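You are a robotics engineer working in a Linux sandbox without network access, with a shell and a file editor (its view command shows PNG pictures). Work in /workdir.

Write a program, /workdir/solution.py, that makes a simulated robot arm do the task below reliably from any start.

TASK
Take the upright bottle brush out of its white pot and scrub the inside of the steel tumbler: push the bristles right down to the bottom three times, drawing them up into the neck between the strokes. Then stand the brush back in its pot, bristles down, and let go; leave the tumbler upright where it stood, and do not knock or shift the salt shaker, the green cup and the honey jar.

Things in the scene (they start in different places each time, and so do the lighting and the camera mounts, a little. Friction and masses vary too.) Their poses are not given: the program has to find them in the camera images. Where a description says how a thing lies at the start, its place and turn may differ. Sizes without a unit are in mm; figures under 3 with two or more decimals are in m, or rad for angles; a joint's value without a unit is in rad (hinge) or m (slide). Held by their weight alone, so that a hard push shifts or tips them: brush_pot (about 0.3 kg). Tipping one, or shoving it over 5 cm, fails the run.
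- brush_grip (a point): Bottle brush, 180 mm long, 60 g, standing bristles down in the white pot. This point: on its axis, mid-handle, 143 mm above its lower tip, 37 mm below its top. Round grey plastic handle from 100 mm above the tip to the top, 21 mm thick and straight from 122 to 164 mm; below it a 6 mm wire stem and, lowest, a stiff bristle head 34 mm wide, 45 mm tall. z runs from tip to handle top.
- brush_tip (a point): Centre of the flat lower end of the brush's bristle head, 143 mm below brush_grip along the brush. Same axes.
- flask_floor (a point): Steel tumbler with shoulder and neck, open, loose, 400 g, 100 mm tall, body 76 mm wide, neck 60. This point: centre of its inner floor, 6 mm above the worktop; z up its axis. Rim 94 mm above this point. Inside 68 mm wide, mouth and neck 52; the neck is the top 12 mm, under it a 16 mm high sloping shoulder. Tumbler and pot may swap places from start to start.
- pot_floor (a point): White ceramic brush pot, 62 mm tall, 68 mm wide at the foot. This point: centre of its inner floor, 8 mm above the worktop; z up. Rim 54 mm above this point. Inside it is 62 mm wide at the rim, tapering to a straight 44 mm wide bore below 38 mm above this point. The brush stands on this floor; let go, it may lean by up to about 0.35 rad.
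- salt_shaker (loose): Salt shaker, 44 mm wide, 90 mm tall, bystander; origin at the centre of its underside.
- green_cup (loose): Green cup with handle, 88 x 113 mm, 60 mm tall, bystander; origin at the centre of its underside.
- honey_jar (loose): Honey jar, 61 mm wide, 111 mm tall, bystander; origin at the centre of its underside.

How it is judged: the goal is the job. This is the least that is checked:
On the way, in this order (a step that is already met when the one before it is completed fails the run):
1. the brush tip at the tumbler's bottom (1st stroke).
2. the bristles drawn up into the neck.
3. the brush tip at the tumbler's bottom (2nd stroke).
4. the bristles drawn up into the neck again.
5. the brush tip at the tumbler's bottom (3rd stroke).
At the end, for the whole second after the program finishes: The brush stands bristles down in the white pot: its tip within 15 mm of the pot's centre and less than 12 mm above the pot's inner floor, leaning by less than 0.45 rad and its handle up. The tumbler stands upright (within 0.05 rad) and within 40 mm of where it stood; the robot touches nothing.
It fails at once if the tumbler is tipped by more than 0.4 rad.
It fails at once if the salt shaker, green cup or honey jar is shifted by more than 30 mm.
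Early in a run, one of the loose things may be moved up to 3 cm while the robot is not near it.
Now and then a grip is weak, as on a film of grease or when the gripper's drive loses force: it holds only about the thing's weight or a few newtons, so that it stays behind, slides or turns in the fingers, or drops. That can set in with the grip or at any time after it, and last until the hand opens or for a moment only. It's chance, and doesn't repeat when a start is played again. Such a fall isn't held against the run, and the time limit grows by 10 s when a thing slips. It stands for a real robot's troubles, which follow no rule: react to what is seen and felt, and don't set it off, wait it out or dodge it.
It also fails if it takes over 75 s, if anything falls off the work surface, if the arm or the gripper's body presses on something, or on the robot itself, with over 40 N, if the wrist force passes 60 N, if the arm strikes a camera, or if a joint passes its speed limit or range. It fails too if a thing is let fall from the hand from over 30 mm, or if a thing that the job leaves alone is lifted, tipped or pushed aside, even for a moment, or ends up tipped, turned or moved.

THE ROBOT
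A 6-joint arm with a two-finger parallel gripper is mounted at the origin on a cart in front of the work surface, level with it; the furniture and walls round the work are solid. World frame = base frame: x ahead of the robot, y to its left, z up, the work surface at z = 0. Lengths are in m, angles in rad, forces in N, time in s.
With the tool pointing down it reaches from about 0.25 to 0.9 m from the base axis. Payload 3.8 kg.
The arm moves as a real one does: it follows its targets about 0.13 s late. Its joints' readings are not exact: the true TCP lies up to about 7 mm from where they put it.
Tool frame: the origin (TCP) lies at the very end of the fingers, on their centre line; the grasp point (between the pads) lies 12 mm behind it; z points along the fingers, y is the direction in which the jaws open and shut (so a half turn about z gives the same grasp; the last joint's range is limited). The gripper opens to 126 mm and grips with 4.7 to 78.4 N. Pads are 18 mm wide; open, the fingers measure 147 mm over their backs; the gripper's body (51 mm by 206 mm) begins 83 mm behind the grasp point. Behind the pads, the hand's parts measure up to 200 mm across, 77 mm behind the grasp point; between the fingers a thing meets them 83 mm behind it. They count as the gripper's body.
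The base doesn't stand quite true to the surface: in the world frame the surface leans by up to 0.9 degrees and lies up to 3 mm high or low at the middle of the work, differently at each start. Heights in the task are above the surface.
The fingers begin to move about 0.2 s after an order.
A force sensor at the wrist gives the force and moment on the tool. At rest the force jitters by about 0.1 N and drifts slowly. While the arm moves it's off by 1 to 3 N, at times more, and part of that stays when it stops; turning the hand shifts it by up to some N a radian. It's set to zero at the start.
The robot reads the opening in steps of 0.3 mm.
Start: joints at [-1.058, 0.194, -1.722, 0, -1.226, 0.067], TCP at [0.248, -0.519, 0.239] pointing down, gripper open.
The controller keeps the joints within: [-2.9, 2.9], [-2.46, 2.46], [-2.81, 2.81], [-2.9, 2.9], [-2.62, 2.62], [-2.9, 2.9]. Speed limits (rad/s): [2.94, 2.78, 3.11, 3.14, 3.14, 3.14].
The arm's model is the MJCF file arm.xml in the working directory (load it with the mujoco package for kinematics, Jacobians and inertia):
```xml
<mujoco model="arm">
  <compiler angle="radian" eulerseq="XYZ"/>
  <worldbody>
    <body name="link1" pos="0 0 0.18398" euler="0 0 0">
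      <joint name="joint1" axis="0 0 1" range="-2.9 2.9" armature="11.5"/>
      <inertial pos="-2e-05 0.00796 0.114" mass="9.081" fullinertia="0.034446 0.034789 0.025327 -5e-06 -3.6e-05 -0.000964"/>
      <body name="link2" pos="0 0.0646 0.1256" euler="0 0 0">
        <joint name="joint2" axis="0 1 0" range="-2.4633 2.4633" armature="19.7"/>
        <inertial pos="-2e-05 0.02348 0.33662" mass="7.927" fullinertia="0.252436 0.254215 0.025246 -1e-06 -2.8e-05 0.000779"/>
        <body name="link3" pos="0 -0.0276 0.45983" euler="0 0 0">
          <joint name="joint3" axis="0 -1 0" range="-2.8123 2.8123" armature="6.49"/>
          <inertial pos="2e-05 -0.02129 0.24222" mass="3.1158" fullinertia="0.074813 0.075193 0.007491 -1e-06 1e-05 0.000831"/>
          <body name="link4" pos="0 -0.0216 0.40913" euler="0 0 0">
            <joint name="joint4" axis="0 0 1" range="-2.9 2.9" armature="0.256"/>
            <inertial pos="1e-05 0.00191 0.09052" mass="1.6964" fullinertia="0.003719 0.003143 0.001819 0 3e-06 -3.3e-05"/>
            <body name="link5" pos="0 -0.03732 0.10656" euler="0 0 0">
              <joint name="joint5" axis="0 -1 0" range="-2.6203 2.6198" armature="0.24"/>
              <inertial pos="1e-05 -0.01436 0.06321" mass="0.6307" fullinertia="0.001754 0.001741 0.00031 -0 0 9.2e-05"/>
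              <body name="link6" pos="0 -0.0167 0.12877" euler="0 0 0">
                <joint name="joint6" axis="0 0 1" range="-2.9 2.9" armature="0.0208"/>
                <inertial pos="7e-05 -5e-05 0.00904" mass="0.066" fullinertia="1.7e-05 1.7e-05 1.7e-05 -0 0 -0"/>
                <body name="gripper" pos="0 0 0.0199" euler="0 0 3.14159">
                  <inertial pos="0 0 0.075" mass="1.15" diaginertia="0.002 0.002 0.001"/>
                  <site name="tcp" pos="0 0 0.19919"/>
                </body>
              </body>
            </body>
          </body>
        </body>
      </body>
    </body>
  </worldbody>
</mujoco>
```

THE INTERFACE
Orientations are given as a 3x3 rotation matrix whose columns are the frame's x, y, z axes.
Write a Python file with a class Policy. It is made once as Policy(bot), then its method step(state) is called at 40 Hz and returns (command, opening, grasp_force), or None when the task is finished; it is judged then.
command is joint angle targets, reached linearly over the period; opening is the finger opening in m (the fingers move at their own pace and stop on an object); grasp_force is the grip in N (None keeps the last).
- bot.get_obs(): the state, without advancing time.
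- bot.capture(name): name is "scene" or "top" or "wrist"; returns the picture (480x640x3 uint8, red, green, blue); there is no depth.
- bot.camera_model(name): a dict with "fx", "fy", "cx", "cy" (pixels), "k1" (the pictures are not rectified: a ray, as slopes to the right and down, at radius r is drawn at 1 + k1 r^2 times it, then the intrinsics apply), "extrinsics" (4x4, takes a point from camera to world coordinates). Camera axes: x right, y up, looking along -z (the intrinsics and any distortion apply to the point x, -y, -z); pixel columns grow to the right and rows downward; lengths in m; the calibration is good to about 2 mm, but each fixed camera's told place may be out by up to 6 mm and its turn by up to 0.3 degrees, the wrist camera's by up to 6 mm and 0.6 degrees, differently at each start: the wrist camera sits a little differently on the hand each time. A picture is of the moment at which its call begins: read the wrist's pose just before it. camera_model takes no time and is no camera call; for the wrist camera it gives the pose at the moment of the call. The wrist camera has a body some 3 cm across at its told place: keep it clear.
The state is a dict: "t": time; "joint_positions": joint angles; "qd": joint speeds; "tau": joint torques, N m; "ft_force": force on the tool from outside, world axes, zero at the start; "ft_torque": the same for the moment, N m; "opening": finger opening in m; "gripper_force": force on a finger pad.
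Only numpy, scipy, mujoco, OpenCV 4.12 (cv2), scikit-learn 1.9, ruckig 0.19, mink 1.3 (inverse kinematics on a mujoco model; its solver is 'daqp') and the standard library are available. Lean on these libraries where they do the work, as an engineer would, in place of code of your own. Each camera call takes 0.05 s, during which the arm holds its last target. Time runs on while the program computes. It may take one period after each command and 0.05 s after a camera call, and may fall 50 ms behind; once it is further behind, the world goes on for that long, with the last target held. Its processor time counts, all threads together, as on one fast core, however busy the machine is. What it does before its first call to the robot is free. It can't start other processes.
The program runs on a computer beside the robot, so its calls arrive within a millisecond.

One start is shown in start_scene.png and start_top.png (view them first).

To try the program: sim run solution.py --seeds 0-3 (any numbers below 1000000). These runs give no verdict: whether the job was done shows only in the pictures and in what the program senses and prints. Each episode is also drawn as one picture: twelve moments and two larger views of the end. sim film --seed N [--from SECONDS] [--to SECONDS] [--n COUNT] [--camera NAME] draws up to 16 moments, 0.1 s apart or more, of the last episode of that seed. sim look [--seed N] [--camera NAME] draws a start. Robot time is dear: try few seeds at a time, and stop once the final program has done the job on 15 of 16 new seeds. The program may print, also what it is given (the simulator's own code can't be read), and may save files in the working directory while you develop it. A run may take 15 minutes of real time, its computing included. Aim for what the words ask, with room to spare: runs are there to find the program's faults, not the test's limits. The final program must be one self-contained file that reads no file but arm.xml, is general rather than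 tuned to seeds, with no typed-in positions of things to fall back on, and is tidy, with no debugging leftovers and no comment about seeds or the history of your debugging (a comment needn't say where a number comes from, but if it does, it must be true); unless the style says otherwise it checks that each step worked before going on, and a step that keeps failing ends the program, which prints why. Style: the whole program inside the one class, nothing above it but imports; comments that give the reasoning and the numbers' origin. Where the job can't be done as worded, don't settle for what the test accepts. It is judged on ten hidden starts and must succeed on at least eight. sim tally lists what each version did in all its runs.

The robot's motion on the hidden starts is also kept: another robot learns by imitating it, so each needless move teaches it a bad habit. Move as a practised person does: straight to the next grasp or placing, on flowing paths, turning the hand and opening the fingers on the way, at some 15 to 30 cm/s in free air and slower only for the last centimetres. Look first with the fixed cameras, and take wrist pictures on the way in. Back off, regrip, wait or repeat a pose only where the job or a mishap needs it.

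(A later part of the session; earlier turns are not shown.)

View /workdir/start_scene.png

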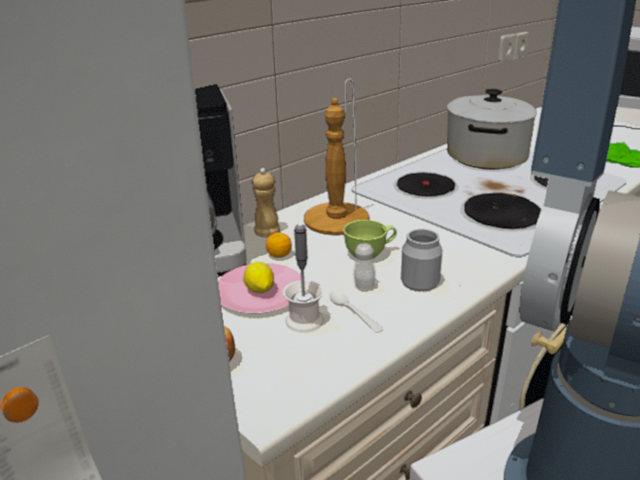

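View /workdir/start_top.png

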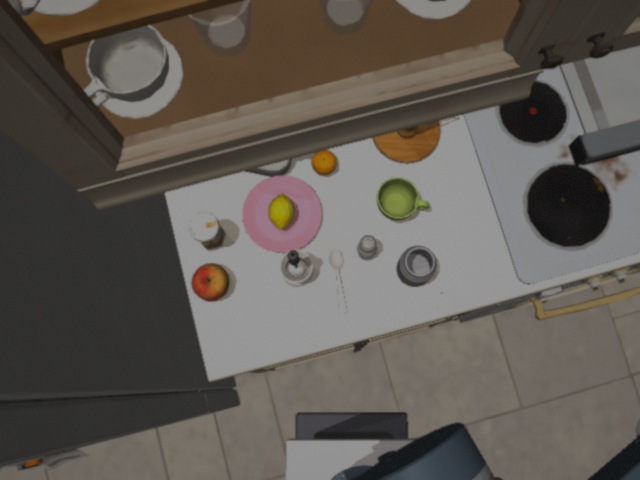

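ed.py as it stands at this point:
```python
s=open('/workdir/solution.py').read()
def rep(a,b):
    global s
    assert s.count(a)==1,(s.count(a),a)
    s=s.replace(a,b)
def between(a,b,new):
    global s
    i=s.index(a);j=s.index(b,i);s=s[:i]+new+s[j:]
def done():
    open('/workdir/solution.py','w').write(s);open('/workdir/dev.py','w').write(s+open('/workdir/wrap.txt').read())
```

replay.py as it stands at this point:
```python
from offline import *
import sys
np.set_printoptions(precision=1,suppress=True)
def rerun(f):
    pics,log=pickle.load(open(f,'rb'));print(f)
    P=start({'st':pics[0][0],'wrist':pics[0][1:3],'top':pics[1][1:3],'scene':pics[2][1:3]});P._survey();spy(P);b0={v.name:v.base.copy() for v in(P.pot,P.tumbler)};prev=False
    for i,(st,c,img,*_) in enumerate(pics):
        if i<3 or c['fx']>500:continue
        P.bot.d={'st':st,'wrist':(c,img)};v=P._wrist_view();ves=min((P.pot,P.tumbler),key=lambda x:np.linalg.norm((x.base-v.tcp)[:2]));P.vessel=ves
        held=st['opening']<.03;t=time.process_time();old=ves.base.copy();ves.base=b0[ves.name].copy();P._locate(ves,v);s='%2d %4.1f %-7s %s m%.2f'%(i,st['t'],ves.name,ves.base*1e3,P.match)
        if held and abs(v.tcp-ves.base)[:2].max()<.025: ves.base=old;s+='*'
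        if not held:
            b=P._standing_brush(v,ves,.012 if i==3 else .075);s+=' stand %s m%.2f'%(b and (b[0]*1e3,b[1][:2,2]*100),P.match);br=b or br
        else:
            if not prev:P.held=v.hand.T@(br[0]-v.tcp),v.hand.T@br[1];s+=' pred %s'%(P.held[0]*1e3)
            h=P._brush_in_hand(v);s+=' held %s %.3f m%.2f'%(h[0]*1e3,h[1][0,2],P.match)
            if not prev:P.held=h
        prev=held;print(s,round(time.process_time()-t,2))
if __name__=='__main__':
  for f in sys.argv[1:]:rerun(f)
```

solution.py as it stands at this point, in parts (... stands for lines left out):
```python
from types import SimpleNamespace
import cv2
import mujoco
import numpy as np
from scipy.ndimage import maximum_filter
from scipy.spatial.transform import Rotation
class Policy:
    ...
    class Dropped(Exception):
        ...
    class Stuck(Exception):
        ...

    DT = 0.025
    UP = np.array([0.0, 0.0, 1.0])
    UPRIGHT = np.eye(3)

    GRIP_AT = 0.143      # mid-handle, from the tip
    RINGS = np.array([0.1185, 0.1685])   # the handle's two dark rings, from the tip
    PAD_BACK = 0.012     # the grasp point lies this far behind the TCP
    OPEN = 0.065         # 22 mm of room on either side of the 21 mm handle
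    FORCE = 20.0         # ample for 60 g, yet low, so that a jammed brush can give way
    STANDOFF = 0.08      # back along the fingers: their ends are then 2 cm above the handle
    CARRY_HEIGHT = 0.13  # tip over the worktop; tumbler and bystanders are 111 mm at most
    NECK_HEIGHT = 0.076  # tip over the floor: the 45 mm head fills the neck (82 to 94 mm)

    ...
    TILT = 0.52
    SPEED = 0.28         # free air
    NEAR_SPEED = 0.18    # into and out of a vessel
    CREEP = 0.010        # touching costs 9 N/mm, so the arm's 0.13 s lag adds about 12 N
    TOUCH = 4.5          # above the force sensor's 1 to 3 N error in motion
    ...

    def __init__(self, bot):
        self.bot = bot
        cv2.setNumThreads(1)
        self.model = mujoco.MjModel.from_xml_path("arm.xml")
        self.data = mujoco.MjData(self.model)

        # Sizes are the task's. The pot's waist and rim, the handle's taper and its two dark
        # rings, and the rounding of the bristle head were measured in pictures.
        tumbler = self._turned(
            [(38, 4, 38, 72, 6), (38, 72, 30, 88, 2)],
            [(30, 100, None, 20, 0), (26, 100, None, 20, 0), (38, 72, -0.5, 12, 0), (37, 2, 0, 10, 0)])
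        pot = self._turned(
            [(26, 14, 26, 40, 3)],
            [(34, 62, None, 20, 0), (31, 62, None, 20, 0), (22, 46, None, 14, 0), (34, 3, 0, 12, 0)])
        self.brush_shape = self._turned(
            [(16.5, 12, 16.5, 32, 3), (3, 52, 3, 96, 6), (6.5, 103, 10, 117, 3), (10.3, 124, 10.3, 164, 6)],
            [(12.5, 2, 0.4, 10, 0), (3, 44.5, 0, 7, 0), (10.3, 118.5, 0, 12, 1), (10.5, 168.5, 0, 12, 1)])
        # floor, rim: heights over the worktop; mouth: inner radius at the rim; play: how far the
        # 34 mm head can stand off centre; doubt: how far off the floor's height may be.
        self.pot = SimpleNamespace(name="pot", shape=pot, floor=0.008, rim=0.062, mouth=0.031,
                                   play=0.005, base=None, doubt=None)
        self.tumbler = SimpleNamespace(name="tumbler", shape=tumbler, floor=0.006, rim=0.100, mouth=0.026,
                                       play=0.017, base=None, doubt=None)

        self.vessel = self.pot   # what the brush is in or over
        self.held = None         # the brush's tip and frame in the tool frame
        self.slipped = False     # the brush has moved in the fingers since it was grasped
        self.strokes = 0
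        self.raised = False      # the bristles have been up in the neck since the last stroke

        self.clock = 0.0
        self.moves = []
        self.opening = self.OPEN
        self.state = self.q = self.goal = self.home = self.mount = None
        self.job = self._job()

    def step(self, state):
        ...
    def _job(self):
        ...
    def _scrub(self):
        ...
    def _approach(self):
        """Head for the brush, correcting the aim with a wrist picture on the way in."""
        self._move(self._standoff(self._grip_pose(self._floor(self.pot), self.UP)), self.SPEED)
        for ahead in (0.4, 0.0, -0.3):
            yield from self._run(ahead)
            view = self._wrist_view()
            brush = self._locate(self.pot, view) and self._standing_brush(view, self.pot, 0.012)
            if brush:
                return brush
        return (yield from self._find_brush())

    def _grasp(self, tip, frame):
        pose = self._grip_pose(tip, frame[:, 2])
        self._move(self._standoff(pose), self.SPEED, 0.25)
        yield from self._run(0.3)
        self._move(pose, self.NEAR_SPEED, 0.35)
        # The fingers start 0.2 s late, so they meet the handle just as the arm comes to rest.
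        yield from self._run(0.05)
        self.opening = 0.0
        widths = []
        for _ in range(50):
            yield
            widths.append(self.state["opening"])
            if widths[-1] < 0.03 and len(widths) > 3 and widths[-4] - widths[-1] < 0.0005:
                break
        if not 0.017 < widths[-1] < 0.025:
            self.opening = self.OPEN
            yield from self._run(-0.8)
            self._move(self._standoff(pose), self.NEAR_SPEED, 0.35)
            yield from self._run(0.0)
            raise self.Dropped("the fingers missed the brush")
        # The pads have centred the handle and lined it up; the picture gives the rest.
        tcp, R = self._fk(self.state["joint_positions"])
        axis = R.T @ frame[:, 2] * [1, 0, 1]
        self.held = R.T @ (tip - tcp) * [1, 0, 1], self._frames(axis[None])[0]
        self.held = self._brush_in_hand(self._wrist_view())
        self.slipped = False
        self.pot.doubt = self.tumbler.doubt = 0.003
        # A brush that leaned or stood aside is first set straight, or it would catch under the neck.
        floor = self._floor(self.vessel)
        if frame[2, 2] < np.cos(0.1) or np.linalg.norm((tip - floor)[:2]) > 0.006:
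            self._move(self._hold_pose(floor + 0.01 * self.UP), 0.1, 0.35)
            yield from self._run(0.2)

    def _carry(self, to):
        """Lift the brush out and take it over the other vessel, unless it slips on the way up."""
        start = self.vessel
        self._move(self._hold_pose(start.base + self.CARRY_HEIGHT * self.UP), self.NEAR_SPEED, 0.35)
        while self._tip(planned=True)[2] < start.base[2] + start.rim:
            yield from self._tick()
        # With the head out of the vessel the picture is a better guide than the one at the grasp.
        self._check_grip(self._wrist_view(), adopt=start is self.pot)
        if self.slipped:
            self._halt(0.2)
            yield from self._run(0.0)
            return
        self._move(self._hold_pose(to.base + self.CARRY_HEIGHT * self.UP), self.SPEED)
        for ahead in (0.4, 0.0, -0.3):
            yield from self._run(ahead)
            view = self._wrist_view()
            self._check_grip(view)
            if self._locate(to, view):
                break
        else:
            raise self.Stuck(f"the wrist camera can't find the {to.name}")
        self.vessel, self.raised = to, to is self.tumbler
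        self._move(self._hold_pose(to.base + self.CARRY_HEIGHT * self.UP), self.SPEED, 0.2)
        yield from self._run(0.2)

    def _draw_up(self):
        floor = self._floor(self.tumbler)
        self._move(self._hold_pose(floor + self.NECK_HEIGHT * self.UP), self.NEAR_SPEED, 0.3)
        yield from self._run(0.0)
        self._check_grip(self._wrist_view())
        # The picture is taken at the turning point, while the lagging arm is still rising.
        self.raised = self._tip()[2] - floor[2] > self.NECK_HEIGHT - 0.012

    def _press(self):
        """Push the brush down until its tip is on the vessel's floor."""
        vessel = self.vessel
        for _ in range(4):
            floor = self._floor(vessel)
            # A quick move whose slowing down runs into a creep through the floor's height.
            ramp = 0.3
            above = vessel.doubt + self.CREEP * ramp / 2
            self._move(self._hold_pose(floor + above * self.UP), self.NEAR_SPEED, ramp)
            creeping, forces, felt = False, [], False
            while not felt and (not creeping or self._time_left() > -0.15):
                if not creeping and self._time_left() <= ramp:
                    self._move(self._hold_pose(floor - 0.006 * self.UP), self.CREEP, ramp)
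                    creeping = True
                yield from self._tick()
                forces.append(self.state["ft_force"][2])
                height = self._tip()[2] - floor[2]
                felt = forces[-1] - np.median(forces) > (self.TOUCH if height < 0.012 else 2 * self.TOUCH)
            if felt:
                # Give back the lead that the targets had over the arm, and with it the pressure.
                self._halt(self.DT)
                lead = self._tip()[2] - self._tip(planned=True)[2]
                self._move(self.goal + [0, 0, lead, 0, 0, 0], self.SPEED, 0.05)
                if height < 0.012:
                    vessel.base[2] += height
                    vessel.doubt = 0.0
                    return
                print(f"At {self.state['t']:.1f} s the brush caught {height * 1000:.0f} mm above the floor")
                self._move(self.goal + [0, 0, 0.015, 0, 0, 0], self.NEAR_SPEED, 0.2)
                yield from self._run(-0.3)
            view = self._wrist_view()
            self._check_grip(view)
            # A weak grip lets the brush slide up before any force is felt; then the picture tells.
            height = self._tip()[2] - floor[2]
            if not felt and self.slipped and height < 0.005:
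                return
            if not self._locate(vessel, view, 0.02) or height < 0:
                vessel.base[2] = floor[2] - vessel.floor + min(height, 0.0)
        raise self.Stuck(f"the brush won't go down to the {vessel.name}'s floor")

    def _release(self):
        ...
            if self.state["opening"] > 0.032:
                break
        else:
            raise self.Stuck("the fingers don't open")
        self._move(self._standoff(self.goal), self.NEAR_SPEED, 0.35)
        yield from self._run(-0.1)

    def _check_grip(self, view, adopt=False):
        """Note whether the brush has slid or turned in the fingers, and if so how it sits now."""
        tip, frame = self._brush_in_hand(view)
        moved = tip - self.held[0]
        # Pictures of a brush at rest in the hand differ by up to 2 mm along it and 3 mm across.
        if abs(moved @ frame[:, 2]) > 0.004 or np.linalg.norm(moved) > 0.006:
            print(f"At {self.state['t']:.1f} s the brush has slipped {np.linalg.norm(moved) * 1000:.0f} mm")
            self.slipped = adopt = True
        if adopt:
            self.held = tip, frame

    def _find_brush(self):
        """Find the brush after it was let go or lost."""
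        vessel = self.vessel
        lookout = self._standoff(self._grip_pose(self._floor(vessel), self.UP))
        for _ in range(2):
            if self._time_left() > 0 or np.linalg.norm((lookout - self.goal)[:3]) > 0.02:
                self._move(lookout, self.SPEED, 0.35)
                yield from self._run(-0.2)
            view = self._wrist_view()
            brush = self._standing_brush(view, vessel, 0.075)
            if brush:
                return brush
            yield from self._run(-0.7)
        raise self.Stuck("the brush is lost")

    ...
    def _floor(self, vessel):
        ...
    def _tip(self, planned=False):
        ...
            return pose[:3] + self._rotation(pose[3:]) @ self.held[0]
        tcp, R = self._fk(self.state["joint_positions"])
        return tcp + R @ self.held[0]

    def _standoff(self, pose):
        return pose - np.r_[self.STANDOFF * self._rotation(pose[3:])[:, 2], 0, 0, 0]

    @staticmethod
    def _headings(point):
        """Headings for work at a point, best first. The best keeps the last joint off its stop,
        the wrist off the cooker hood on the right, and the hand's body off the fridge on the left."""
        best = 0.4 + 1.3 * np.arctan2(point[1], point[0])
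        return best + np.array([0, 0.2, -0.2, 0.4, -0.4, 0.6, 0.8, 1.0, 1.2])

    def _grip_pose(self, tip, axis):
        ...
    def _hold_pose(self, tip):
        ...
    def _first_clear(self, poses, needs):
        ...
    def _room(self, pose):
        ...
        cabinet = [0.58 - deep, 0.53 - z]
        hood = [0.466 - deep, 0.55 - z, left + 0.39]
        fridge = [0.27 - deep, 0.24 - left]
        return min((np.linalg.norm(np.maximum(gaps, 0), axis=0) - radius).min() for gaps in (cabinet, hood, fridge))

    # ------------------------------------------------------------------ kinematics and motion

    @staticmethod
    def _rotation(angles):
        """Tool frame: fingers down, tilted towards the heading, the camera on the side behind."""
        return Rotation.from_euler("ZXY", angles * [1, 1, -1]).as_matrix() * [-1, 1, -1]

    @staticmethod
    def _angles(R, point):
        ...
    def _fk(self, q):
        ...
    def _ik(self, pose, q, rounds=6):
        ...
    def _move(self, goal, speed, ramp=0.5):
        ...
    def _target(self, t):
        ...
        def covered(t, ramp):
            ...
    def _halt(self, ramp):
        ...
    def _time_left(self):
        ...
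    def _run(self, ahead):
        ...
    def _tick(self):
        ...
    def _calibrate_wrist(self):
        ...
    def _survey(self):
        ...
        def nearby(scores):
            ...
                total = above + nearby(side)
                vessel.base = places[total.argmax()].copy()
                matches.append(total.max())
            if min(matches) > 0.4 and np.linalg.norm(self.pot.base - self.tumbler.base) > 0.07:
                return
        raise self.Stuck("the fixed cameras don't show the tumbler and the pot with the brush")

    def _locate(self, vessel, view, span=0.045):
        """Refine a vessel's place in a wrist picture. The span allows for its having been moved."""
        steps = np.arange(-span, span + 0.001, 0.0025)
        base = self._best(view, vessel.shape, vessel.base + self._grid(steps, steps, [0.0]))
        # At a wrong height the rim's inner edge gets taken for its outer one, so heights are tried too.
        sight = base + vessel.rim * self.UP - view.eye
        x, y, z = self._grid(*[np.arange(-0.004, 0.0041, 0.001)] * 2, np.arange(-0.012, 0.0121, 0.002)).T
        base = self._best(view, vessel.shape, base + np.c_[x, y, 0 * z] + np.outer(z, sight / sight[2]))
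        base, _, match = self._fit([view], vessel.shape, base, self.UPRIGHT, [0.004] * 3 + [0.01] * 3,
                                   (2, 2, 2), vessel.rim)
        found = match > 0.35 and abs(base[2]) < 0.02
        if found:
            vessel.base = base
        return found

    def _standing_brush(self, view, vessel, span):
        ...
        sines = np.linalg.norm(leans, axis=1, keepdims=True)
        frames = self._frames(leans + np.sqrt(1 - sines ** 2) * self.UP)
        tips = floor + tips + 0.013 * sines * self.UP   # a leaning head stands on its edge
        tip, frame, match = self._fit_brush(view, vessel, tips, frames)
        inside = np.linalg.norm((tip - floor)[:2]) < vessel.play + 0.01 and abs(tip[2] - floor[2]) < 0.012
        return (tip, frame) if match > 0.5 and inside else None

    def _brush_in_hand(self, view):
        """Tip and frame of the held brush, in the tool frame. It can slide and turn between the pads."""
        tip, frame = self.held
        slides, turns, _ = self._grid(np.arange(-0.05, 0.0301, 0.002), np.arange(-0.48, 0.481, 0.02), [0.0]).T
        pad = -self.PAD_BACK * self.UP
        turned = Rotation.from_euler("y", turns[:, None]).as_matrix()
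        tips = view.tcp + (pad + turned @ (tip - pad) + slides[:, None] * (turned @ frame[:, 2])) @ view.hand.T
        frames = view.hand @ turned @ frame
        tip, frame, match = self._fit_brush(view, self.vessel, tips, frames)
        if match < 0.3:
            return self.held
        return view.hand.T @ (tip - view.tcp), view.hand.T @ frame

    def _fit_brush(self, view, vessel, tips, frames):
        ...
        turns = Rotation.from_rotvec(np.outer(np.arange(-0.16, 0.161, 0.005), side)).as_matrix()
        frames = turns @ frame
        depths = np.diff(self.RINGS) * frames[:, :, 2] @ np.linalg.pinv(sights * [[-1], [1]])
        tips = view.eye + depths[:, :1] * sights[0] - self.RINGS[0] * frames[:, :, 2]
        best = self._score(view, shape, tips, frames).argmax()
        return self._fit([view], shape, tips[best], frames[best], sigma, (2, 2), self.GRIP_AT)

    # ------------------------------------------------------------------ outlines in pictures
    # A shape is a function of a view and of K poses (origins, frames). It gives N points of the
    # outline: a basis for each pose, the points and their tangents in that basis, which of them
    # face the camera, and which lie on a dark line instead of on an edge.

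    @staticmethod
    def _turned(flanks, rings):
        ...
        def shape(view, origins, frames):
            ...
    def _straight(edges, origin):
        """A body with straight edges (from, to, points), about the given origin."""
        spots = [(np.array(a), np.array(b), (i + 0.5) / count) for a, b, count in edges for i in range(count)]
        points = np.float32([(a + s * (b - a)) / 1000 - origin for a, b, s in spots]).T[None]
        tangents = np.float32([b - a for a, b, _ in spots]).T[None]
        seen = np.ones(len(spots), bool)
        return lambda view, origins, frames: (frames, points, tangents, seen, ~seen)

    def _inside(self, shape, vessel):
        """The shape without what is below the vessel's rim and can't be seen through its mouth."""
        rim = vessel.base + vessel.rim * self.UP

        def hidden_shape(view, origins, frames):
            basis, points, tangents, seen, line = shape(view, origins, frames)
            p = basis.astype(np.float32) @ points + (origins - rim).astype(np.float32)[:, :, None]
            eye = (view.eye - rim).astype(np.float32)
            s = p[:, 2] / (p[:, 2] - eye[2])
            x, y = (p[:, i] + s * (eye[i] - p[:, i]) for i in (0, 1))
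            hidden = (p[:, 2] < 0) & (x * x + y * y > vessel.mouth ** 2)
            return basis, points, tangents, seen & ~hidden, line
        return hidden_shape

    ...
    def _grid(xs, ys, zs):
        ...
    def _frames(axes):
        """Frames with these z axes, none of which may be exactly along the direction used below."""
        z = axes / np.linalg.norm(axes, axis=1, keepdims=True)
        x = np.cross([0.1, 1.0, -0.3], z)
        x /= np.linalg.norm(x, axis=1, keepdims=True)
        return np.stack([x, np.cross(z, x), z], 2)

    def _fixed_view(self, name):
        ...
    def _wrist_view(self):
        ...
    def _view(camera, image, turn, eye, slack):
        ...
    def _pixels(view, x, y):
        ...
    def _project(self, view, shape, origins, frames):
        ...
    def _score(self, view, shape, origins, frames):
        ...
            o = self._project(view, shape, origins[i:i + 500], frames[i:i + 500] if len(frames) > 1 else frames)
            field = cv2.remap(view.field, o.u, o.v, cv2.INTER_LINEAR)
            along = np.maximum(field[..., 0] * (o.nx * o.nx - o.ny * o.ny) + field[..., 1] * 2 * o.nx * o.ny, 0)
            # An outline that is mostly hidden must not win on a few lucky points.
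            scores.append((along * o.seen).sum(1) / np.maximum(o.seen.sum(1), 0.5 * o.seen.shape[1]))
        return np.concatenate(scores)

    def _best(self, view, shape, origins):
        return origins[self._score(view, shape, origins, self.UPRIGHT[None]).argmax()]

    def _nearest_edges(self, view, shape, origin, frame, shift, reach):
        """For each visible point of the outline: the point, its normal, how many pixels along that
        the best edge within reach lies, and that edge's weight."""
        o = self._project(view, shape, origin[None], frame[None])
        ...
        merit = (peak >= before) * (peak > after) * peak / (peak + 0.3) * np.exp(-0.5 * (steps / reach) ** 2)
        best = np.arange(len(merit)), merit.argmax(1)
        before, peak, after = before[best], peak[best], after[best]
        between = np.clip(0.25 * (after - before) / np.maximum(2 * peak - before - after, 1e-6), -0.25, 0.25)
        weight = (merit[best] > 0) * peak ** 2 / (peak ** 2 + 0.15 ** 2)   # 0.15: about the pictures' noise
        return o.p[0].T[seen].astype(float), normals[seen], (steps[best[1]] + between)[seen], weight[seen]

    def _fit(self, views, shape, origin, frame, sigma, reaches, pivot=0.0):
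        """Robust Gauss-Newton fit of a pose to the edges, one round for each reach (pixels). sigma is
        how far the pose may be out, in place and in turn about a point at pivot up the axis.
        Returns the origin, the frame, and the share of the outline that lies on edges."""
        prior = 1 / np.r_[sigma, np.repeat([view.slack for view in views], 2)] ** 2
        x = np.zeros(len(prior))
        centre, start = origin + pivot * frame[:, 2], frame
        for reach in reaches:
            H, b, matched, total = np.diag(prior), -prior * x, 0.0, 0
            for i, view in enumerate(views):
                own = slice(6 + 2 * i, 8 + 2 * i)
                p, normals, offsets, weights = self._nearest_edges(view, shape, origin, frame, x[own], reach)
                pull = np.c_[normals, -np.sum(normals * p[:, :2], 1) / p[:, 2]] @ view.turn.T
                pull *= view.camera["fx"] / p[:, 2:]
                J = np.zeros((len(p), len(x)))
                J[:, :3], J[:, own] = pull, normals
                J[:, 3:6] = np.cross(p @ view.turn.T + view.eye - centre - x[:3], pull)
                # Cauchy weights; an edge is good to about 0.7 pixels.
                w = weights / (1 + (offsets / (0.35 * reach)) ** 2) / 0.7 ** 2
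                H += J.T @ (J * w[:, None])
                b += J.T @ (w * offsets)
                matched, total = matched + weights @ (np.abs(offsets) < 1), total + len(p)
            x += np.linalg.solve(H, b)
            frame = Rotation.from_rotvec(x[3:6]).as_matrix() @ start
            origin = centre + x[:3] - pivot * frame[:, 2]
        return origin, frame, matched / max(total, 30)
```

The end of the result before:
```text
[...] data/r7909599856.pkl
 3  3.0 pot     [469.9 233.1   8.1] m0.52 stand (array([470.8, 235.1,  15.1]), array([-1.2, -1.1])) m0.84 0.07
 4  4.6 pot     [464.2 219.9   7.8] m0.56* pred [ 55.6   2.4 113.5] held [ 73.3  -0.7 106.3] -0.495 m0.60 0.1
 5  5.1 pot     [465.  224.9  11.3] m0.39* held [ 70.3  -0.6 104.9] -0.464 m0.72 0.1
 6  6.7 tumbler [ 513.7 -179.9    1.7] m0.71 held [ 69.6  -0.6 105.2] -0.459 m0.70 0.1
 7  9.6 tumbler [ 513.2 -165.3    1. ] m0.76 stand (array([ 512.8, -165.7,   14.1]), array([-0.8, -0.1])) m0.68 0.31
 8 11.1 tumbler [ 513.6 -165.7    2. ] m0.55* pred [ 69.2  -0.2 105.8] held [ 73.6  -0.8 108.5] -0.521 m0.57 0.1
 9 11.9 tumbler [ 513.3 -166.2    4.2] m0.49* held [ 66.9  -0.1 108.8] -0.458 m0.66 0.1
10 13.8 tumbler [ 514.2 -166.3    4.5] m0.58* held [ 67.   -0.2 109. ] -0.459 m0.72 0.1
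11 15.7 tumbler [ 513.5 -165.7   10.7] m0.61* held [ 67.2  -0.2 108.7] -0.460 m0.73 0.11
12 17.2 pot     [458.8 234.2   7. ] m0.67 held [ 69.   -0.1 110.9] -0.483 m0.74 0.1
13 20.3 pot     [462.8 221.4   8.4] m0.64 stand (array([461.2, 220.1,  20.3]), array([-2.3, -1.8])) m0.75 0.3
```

```bash
cd /workdir; python - <<'E'
s=open('replay.py').read()
s=s.replace("(st,c,img,*_) in","(st,c,img,turn,eye,_) in").replace("v=P._wrist_view();","H=turn@P.mount[0].T;P._fk=lambda q:(eye-H@P.mount[1],H);v=P._wrist_view();")
open('replay.py','w').write(s)
E
python replay.py data/r*.pkl
```

```text
data/r7908503634.pkl
 3  2.2 pot     [446.4 -44.    5.2] m0.58 stand (array([448.7, -42.2,   9.6]), array([1.7, 1.9])) m0.79 0.07
 4  3.7 pot     [447.6 -42.3   4.1] m0.59* pred [ 73.6   0.9 113.5] held [ 72.7   0.6 110.1] -0.494 m0.83 0.09
 5  4.3 pot     [447.6 -42.6   4.1] m0.50* held [ 69.5  -0.6 115.9] -0.452 m0.80 0.1
 6  6.9 pot     [448.8 -42.6   0.7] m0.50 stand (array([447.3, -43.7,  15.8]), array([ 1.5, -0.7])) m0.80 0.28
 7  8.4 pot     [447.9 -42.5   4. ] m0.58* pred [ 67.8   0.3 106.8] held [ 67.7   0.3 109.4] -0.456 m0.74 0.1
 8  9.0 pot     [447.3 -42.3   4.3] m0.51* held [ 74.3   0.7 108.5] -0.516 m0.69 0.09
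 9 10.1 tumbler [467.5 209.4   0.1] m0.75 held [ 67.    0.5 110.4] -0.454 m0.72 0.1
10 12.6 tumbler [467.1 209.3   1.5] m0.78 stand (array([464.9, 207.6,  14.1]), array([0.6, 0.1])) m0.70 0.26
11 14.1 tumbler [466.5 209.1   2.2] m0.62* pred [ 70.2   0.6 108.5] held [ 76.4   0.7 113.1] -0.539 m0.54 0.09
12 14.9 tumbler [466.8 208.9   2. ] m0.54* held [ 69.4   0.6 111.4] -0.469 m0.75 0.09
13 17.0 tumbler [466.8 209.    1.3] m0.57* held [ 79.3   1.  113.3] -0.564 m0.72 0.09
14 18.8 tumbler [466.6 208.7   1.7] m0.66* held [ 73.7   0.7 112.1] -0.506 m0.59 0.09
15 19.8 pot     [448.6 -42.3   3.9] m0.60 held [ 69.4   0.6 112.2] -0.472 m0.70 0.09
16 22.9 pot     [447.7 -42.6   3.9] m0.60 stand (array([448.9, -42. ,  14.4]), array([-2.4,  1.8])) m0.78 0.26
data/r7908684438.pkl
 3  2.9 pot     [460.3 204.6  -8.9] m0.41 stand (array([459.1, 198.1,   5.4]), array([0.1, 1.7])) m0.83 0.06
 4  4.5 pot     [457.3 193.    3.6] m0.62* pred [ 70.    1.1 111.8] held [ 86.   -1.2 108.8] -0.596 m0.49 0.1
 5  5.0 pot     [453.6 194.1   3.9] m0.56* held [ 78.2  -1.1 103.3] -0.505 m0.55 0.09
 6  6.4 tumbler [ 524.5 -151.7   -3.2] m0.71 held [ 71.2  -0.7 104. ] -0.453 m0.72 0.1
 7  8.9 tumbler [ 523.3 -149.9   -1.5] m0.79* held [ 70.9  -0.6 104.3] -0.450 m0.63 0.09
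 8 10.7 tumbler [ 523.4 -149.9   -1.5] m0.76* held [ 73.1  -0.1 105. ] -0.471 m0.65 0.09
 9 12.5 tumbler [ 523.4 -149.9   -1. ] m0.82* held [ 78.2  -0.4 104.3] -0.510 m0.48 0.1
10 14.0 pot     [452.6 195.2   2.3] m0.64 held [ 72.4  -0.1 105.2] -0.468 m0.74 0.09
11 17.2 pot     [453.8 199.1  -1.3] m0.51 stand (array([453. , 197. ,  15.4]), array([-1.9, -1.5])) m0.78 0.26
data/r7909099824.pkl
 3  2.0 pot     [ 519.8 -185.    -1.6] m0.66 stand (array([ 515.9, -186.6,   14.7]), array([-3.9, -0.7])) m0.61 0.07
 4  3.6 pot     [ 519.3 -185.5   -0.4] m0.45* pred [ 69.2  -1.6 102.3] held [ 69.2  -1.6 102.3] -0.459 m0.19 0.1
 5  4.2 pot     [ 519.8 -185.7   -1.4] m0.35* held [ 69.2  -1.6 102.3] -0.459 m0.16 0.09
 6  5.7 tumbler [414.8 189.4  -5.8] m0.86 held [ 69.2  -1.6 102.3] -0.459 m0.26 0.1
 7  7.9 tumbler [415.1 189.4  -2.4] m0.48* held [69.1 -2.4 63.4] -0.598 m0.30 0.09
 8  9.8 tumbler [415.3 189.9  -3.8] m0.46* held [68.9 -2.1 64.4] -0.603 m0.31 0.08
 9 11.5 tumbler [415.6 190.1  -5.2] m0.55* held [ 69.2  -1.6 102.3] -0.459 m0.24 0.08
10 13.1 pot     [ 521.7 -185.5   -3.4] m0.54 held [ 69.2  -1.6 102.3] -0.459 m0.21 0.08
11 15.8 pot     [ 520.3 -185.     0.1] m0.65 stand (array([ 522.1, -185.8,   13.4]), array([-2.8, -0.2])) m0.64 0.27
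data/r7909599856.pkl
 3  3.0 pot     [463.1 218.2   8. ] m0.61 stand (array([464.7, 221.7,  12.3]), array([-0.2,  0.7])) m0.86 0.06
 4  4.6 pot     [464.3 219.8   7.8] m0.58* pred [ 69.7   0.1 109.2] held [ 69.2  -0.5 104.8] -0.455 m0.77 0.08
 5  5.1 pot     [463.  221.5   7.9] m0.53* held [ 70.2  -0.6 104.9] -0.463 m0.73 0.09
 6  6.7 tumbler [ 514.5 -166.     1.4] m0.69 held [ 69.8  -0.6 105.1] -0.460 m0.71 0.1
 7  9.6 tumbler [ 514.1 -165.4    0.9] m0.77 stand (array([ 513.6, -165.7,   14.1]), array([-0.7, -0. ])) m0.66 0.28
 8 11.1 tumbler [ 513.6 -165.8    2. ] m0.55* pred [ 68.5  -0.1 106.2] held [ 74.4  -0.6 110.6] -0.535 m0.45 0.1
 9 11.9 tumbler [ 513.6 -165.7    2.1] m0.52* held [ 67.2  -0.1 108.3] -0.459 m0.68 0.09
10 13.8 tumbler [ 513.6 -165.7    1.5] m0.58* held [ 68.4  -0.1 109.9] -0.474 m0.76 0.09
11 15.7 tumbler [ 513.4 -165.6    1.6] m0.61* held [ 67.3  -0.2 108.2] -0.459 m0.66 0.09
12 17.2 pot     [462.5 221.1   7.3] m0.69 held [ 69.1  -0.1 111. ] -0.484 m0.73 0.09
13 20.3 pot     [462.5 221.6   7.8] m0.68 stand (array([461. , 220.1,  19.6]), array([-2.3, -1.7])) m0.74 0.27
```

```bash
cd /workdir; python - <<'E'
from ed import *
between("        # Sizes are the task's.","        tumbler = self._turned",'''        # Sizes are the task's, but the pot's waist and rim, and the handle's taper and two dark
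        # rings, were measured in pictures. The bristles are left out: their stripes mislead.
''')
between("        self.brush_shape = ","        # floor, rim:",'''        self.brush_shape = self._turned(
            [(3, 48, 3, 96, 6), (6.5, 103, 10, 117, 3), (10.3, 124, 10.3, 164, 6)],
            [(3, 44.5, 0, 3, 0), (10.3, 118.5, 0, 12, 1), (10.5, 168.5, 0, 12, 1)])
''')
between("        # floor, rim:","        self.vessel = self.pot ",'''        # floor, rim: heights over the worktop; play: how far the 34 mm head can stand off centre;
        # base: the centre of the underside; doubt: how far off the floor's height may be.
        self.pot = SimpleNamespace(name="pot", shape=pot, floor=0.008, rim=0.062, play=0.005,
                                   base=None, doubt=None)
        self.tumbler = SimpleNamespace(name="tumbler", shape=tumbler, floor=0.006, rim=0.100, play=0.017,
                                       base=None, doubt=None)

''')
between("    GRIP_AT =","    PAD_BACK =","    GRIP_AT = 0.147      # from the tip: about mid-handle, where the camera sees both its rings\n")
between("    def _inside(","    @staticmethod\n    def _grid","")
between("    def _locate(","    # ------------------------------------------------------------------ outlines",'''    def _upright(self, view, shape, origin, span, middle):
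        """Place and match of an upright body within span of origin; middle is its outline's height."""
        steps = np.arange(-span, span + 0.001, 0.0025)
        origin = self._best(view, shape, origin + self._grid(steps, steps, [0.0]))
        # At a wrong height one edge gets taken for the next, so heights are tried along the sight.
        sight = origin + middle * self.UP - view.eye
        x, y, z = self._grid(*[np.arange(-0.004, 0.0041, 0.001)] * 2, np.arange(-0.012, 0.0121, 0.002)).T
        origin = self._best(view, shape, origin + np.c_[x, y, 0 * z] + np.outer(z, sight / sight[2]))
        # The worktop leans by up to 0.016 rad.
        origin, _, match = self._fit([view], shape, origin, self.UPRIGHT, [0.004] * 3 + [0.006] * 3,
                                     (3, 2, 2), middle)
        return origin, match

    def _locate(self, vessel, view):
        """Refine a vessel's place in a wrist picture; it may have been moved by 3 cm since the survey."""
        base, match = self._upright(view, vessel.shape, vessel.base, 0.045, vessel.rim)
        found = match > 0.35 and abs(base[2]) < 0.02
        if found:
            vessel.base = base
        return found

    def _standing_brush(self, view, vessel):
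        """Tip and frame of a brush that stands or leans in the vessel; None if it isn't there."""
        floor = self._floor(vessel)
        # Mid-handle is up to 65 mm off centre; the tip is under it, in the middle, or at the far wall.
        steps = np.arange(-0.066, 0.067, 0.002)
        handles = self._grid(steps, steps, [0.0])
        handles = handles[np.linalg.norm(handles, axis=1) < 0.066]
        toward = handles * np.minimum(1, vessel.play / (np.linalg.norm(handles, axis=1, keepdims=True) + 1e-9))
        tips = np.vstack([toward, 0 * toward, -toward])
        leans = (np.tile(handles, (3, 1)) - tips) / self.GRIP_AT
        sines = np.linalg.norm(leans, axis=1, keepdims=True)
        frames = self._frames(leans + np.sqrt(1 - sines ** 2) * self.UP)
        tips = floor + tips + 0.015 * sines * self.UP   # a leaning head stands on its edge
        best = self._score(view, self.brush_shape, tips, frames).argmax()
        tip, frame, match = self._fit([view], self.brush_shape, tips[best], frames[best],
                                      [0.005, 0.005, 0.001] + [0.1] * 3, (5, 3, 2, 2))
        # From a small lean the brush falls back on its flat end, so it can't be at rest like that.
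        if frame[2, 2] > np.cos(0.08):
            tip, match = self._upright(view, self.brush_shape, tip + self.GRIP_AT * (frame[:, 2] - self.UP),
                                       0.005, self.GRIP_AT)
            frame = self.UPRIGHT
        inside = np.linalg.norm((tip - floor)[:2]) < vessel.play + 0.01 and abs(tip[2] - floor[2]) < 0.015
        return (tip, frame) if match > 0.5 and inside else None

    def _brush_in_hand(self, view):
        """Tip and frame of the held brush, in the tool frame. Between the pads it can slide along
        itself and turn about the grasp point; the places of its two rings give just these two."""
        tip, frame = self.held
        slides, turns, _ = self._grid(np.arange(-0.05, 0.0301, 0.002), np.arange(-0.48, 0.481, 0.03), [0.0]).T
        pad = -self.PAD_BACK * self.UP
        turned = Rotation.from_euler("y", turns[:, None]).as_matrix()
        tips = view.tcp + (pad + turned @ (tip - pad) + slides[:, None] * (turned @ frame[:, 2])) @ view.hand.T
        frames = view.hand @ turned @ frame
        # If one ring is hidden, the smallest turn that fits is the likeliest.
        best = (self._score(view, self.brush_shape, tips, frames) - 0.1 * np.abs(turns)).argmax()
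        tip, frame, match = self._fit([view], self.brush_shape, tips[best], frames[best],
                                      [0.0003, 0.0003, 0.003] + [0.03] * 3, (4, 3, 2),
                                      (pad - tip) @ frame[:, 2] - slides[best])
        if match < 0.35:
            return self.held
        return view.hand.T @ (tip - view.tcp), view.hand.T @ frame

''')
rep('''            view = self._wrist_view()
            brush = self._locate(self.pot, view) and self._standing_brush(view, self.pot, 0.012)
            if brush:
                return brush
''','''            # The dark handle is a surer mark than the white pot. They may have been moved by 3 cm.
            tip, match = self._upright(self._wrist_view(), self.brush_shape, self._floor(self.pot), 0.045,
                                       self.GRIP_AT)
            if match > 0.55:
                self.pot.base = tip - self.pot.floor * self.UP
                return tip, self.UPRIGHT
''')
between("        # The pads have centred the handle","        self.slipped = False\n        self.pot",'''        # The pads have centred the handle and lined it up, but left its lean along them as it was.
        view = self._wrist_view()
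        self.held = (view.hand.T @ (tip - view.tcp) * [1, 0, 1],
                     self._frames(view.hand.T @ frame[:, 2] * [[1, 0, 1]])[0])
        tip, frame, match = self._fit([view], self.brush_shape, view.tcp + view.hand @ self.held[0],
                                      view.hand @ self.held[1], [0.004] * 3 + [0.02, 0.004, 0.02],
                                      (10, 7, 5, 3, 2, 2), self.GRIP_AT)
        if match > 0.45:
            self.held = view.hand.T @ (tip - view.tcp), view.hand.T @ frame
''')
rep("self._standing_brush(view, vessel, 0.075)","self._standing_brush(view, vessel)")
rep("self._locate(vessel, view, 0.02)","self._locate(vessel, view)")
rep('''        # With the head out of the vessel the picture is a better guide than the one at the grasp.
        self._check_grip(self._wrist_view(), adopt=start is self.pot)
''','''        self._check_grip(self._wrist_view())
''')
rep("view, adopt=False)","view)")
rep('''            self.slipped = adopt = True
        if adopt:
            self.held = tip, frame
''','''            self.held, self.slipped = (tip, frame), True
''')
rep('''        """Frames with these z axes, none of which may be exactly along the direction used below."""''','''        """Frames with these z axes, and y as near to the old y as can be."""''')
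rep("np.cross([0.1, 1.0, -0.3], z)","np.cross([1e-6, 1.0, 1e-6], z)")
between("    def _fit(self","            x += np.linalg",'''    def _fit(self, views, shape, origin, frame, sigma, reaches, pivot=0.0):
        """Robust Gauss-Newton fit of a pose to the edges, one round for each reach (pixels). sigma is
        how far the pose may be out along its own axes, and about them at pivot up its z axis.
        Returns the origin, the frame, and the share of the outline that lies on edges."""
        prior = 1 / np.r_[sigma, np.repeat([view.slack for view in views], 2)] ** 2
        x = np.zeros(len(prior))
        centre, start = origin + pivot * frame[:, 2], frame
        for reach in reaches:
            H, b, matched, total = np.diag(prior), -prior * x, 0.0, 0
            for i, view in enumerate(views):
                own = slice(6 + 2 * i, 8 + 2 * i)
                p, normals, offsets, weights = self._nearest_edges(view, shape, origin, frame, x[own], reach)
                pull = np.c_[normals, -np.sum(normals * p[:, :2], 1) / p[:, 2]] @ view.turn.T @ start
                pull *= view.camera["fx"] / p[:, 2:]
                J = np.zeros((len(p), len(x)))
                J[:, :3], J[:, own] = pull, normals
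                J[:, 3:6] = np.cross((p @ view.turn.T + view.eye - centre) @ start - x[:3], pull)
                # Cauchy weights; an edge is good to about 0.7 pixels.
                w = weights / (1 + (offsets / (0.35 * reach)) ** 2) / 0.7 ** 2
                H += J.T @ (J * w[:, None])
                b += J.T @ (w * offsets)
                matched, total = matched + weights @ (np.abs(offsets) < 1), total + len(p)
''')
rep("Rotation.from_rotvec(x[3:6]).as_matrix() @ start","start @ Rotation.from_rotvec(x[3:6]).as_matrix()")
rep("origin = centre + x[:3] - pivot","origin = centre + start @ x[:3] - pivot")
# grasp measurement as its own method
between("        # The pads have centred the handle","        self.slipped = False\n        self.pot",'''        self.held = self._brush_as_grasped(self._wrist_view(), tip, frame)
''')
rep("    def _brush_in_hand(",'''    def _brush_as_grasped(self, view, tip, frame):
        """Tip and frame, in the tool frame, of the brush that stood so before the fingers closed.
        The pads have centred it and lined it up, but left its lean along them as it was."""
        tip = view.tcp + view.hand @ (view.hand.T @ (tip - view.tcp) * [1, 0, 1])
        frame = view.hand @ self._frames(view.hand.T @ frame[:, 2] * [[1, 0, 1]])[0]
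        steps = np.arange(-0.008, 0.0081, 0.001)
        tip = self._best(view, self.brush_shape, tip + self._grid(steps, [0.0], steps) @ view.hand.T, frame)
        tip, frame, _ = self._fit([view], self.brush_shape, tip, frame, [0.003] * 3 + [0.02, 0.004, 0.02],
                                  (4, 3, 2, 2), self.GRIP_AT)
        return view.hand.T @ (tip - view.tcp), view.hand.T @ frame

    def _brush_in_hand(''')
rep('''    def _best(self, view, shape, origins):
        return origins[self._score(view, shape, origins, self.UPRIGHT[None]).argmax()]''','''    def _best(self, view, shape, origins, frame=UPRIGHT):
        return origins[self._score(view, shape, origins, frame[None]).argmax()]''')
done()
s=open('replay.py').read()
s=s.replace("b=P._standing_brush(v,ves,.012 if i==3 else .075);","b=P._standing_brush(v,ves) if i>3 else (P._upright(v,P.brush_shape,b0['pot']+[0,0,.008],.045,.147)[0],np.eye(3));")
s=s.replace("P.held=v.hand.T@(br[0]-v.tcp),v.hand.T@br[1];s+=' pred %s'%(P.held[0]*1e3)","P.held=P._brush_as_grasped(v,*br);s+=' grasped %s m%.2f'%((v.tcp+v.hand@P.held[0])*1e3,P.match)").replace("            if not prev:P.held=h\n","")
open('replay.py','w').write(s)
E
python replay.py data/r*.pkl
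```

```text
data/r7908503634.pkl
 3  2.2 pot     [446.6 -43.9   4.9] m0.60 stand (array([447.7, -42.9,  13. ]), array([0., 0.])) m0.81 0.07
 4  3.7 pot     [447.5 -42.3   4.2] m0.60* grasped [448.2 -42.6  13.2] m0.83 held [ 76.1   0.7 107.5] -0.519 m0.72 0.08
 5  4.3 pot     [447.5 -42.5   4.2] m0.50* held [ 70.   -0.5 116.8] -0.458 m0.83 0.08
 6  6.9 pot     [449.1 -42.6   0.7] m0.49 stand (array([447.8, -44. ,  16.5]), array([0., 0.])) m0.75 0.2
 7  8.4 pot     [447.7 -42.4   4. ] m0.56* grasped [449.  -43.3  13.6] m0.82 held [ 70.3   0.3 108.7] -0.475 m0.68 0.08
 8  9.0 pot     [447.3 -42.3   4.2] m0.51* held [ 68.    0.5 109.5] -0.459 m0.69 0.07
 9 10.1 tumbler [467.5 209.3   0.1] m0.76 held [ 69.5   0.7 109. ] -0.469 m0.63 0.08
10 12.6 tumbler [467.  209.2   1.3] m0.75 stand (array([466. , 208.6,  12.4]), array([0., 0.])) m0.72 0.21
11 14.1 tumbler [466.4 209.    2.2] m0.62* grasped [466.3 209.2  11.2] m0.64 held [ 72.4   0.1 110.5] -0.494 m0.59 0.09
12 14.9 tumbler [466.7 208.8   1.8] m0.55* held [ 73.6   0.8 109.7] -0.503 m0.72 0.07
13 17.0 tumbler [466.7 208.9   1.3] m0.58* held [ 73.6   0.8 109.8] -0.503 m0.68 0.07
14 18.8 tumbler [466.5 208.6   1.8] m0.66* held [ 72.9   0.7 110.1] -0.498 m0.75 0.08
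15 19.8 pot     [448.4 -42.3   4. ] m0.60 held [ 73.3   0.6 109.9] -0.501 m0.67 0.07
16 22.9 pot     [447.8 -42.6   3.6] m0.58 stand (array([450.5, -40.9,   9.5]), array([0., 0.])) m0.77 0.22
data/r7908684438.pkl
 3  2.9 pot     [460.3 204.2  -8.3] m0.39 stand (array([458.4, 196.7,   7.8]), array([0., 0.])) m0.81 0.08
 4  4.5 pot     [457.1 192.9   3.6] m0.61* grasped [457.2 192.6  10.7] m0.80 held [ 73.3  -0.9 104.4] -0.472 m0.82 0.1
 5  5.0 pot     [453.3 193.8   4.3] m0.56* held [ 71.7  -0.8 104.8] -0.460 m0.83 0.06
 6  6.4 tumbler [ 524.3 -151.7   -3.4] m0.71 held [ 73.4  -0.7 104.1] -0.473 m0.72 0.07
 7  8.9 tumbler [ 523.  -150.    -1.5] m0.79* held [ 72.   -0.7 104.8] -0.462 m0.73 0.08
 8 10.7 tumbler [ 523.1 -150.    -1.5] m0.75* held [ 72.4  -0.5 104.3] -0.466 m0.71 0.07
 9 12.5 tumbler [ 523.  -149.9   -1. ] m0.83* held [ 72.   -0.4 104.6] -0.463 m0.74 0.06
10 14.0 pot     [452.4 195.1   2.3] m0.61 held [ 72.   -0.1 104.5] -0.463 m0.78 0.06
11 17.2 pot     [453.4 198.9  -1. ] m0.49 stand (array([453.9, 198.7,  10.2]), array([0., 0.])) m0.79 0.16
data/r7909099824.pkl
 3  2.0 pot     [ 519.4 -185.    -1.6] m0.65 stand (array([ 521.3, -183.6,    3.2]), array([0., 0.])) m0.82 0.07
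 4  3.6 pot     [ 519.3 -185.5   -0.4] m0.44* grasped [ 519.1 -185.3    6.9] m0.75 held [ 71.3   0.  110.2] -0.499 m0.72 0.07
 5  4.2 pot     [ 519.9 -185.7   -1.8] m0.35* held [ 70.4  -0.3 110.3] -0.493 m0.79 0.06
 6  5.7 tumbler [414.3 188.9  -5.7] m0.86 held [ 73.3  -0.1 108.9] -0.513 m0.68 0.06
 7  7.9 tumbler [415.  189.3  -2. ] m0.46* held [ 74.8   0.1 108.7] -0.521 m0.67 0.06
 8  9.8 tumbler [415.3 189.9  -3.5] m0.47* held [ 74.8  -0.  108.7] -0.521 m0.67 0.07
 9 11.5 tumbler [415.4 190.   -5.3] m0.53* held [ 74.5   0.  108.7] -0.520 m0.69 0.07
10 13.1 pot     [ 521.9 -185.6   -3.5] m0.52 held [ 72.5   0.1 109.5] -0.507 m0.77 0.07
11 15.8 pot     [ 519.9 -185.    -0.4] m0.60 stand (array([ 525.3, -185.8,    5.2]), array([0., 0.])) m0.82 0.18
data/r7909599856.pkl
 3  3.0 pot     [462.9 217.8   8.2] m0.59 stand (array([464.4, 221.4,  13. ]), array([0., 0.])) m0.82 0.06
 4  4.6 pot     [464.  219.5   7.8] m0.57* grasped [464.2 220.   14.8] m0.85 held [ 70.7  -0.6 106. ] -0.472 m0.79 0.07
 5  5.1 pot     [462.9 221.2   8. ] m0.52* held [ 71.2  -0.5 105.8] -0.475 m0.80 0.06
 6  6.7 tumbler [ 514.3 -166.     1.3] m0.69 held [ 72.4  -0.6 105.3] -0.483 m0.64 0.06
 7  9.6 tumbler [ 514.  -165.5    0.8] m0.76 stand (array([ 515.2, -165.5,   10.4]), array([0., 0.])) m0.69 0.18
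 8 11.1 tumbler [ 513.4 -165.8    2. ] m0.55* grasped [ 516.3 -165.9   10.5] m0.60 held [ 68.7  -0.3 110.4] -0.479 m0.59 0.07
 9 11.9 tumbler [ 513.4 -165.8    1.8] m0.54* held [ 70.2  -0.2 109.7] -0.489 m0.68 0.07
10 13.8 tumbler [ 513.5 -165.7    1.1] m0.58* held [ 69.3  -0.2 110.3] -0.482 m0.64 0.07
11 15.7 tumbler [ 513.4 -165.7    1.5] m0.61* held [ 69.9  -0.4 109.8] -0.487 m0.64 0.07
12 17.2 pot     [462.2 220.6   7.7] m0.70 held [ 68.4  -0.1 110.5] -0.477 m0.74 0.06
13 20.3 pot     [462.6 221.4   7.7] m0.66 stand (array([462.1, 222.1,  13.2]), array([0., 0.])) m0.86 0.17
```

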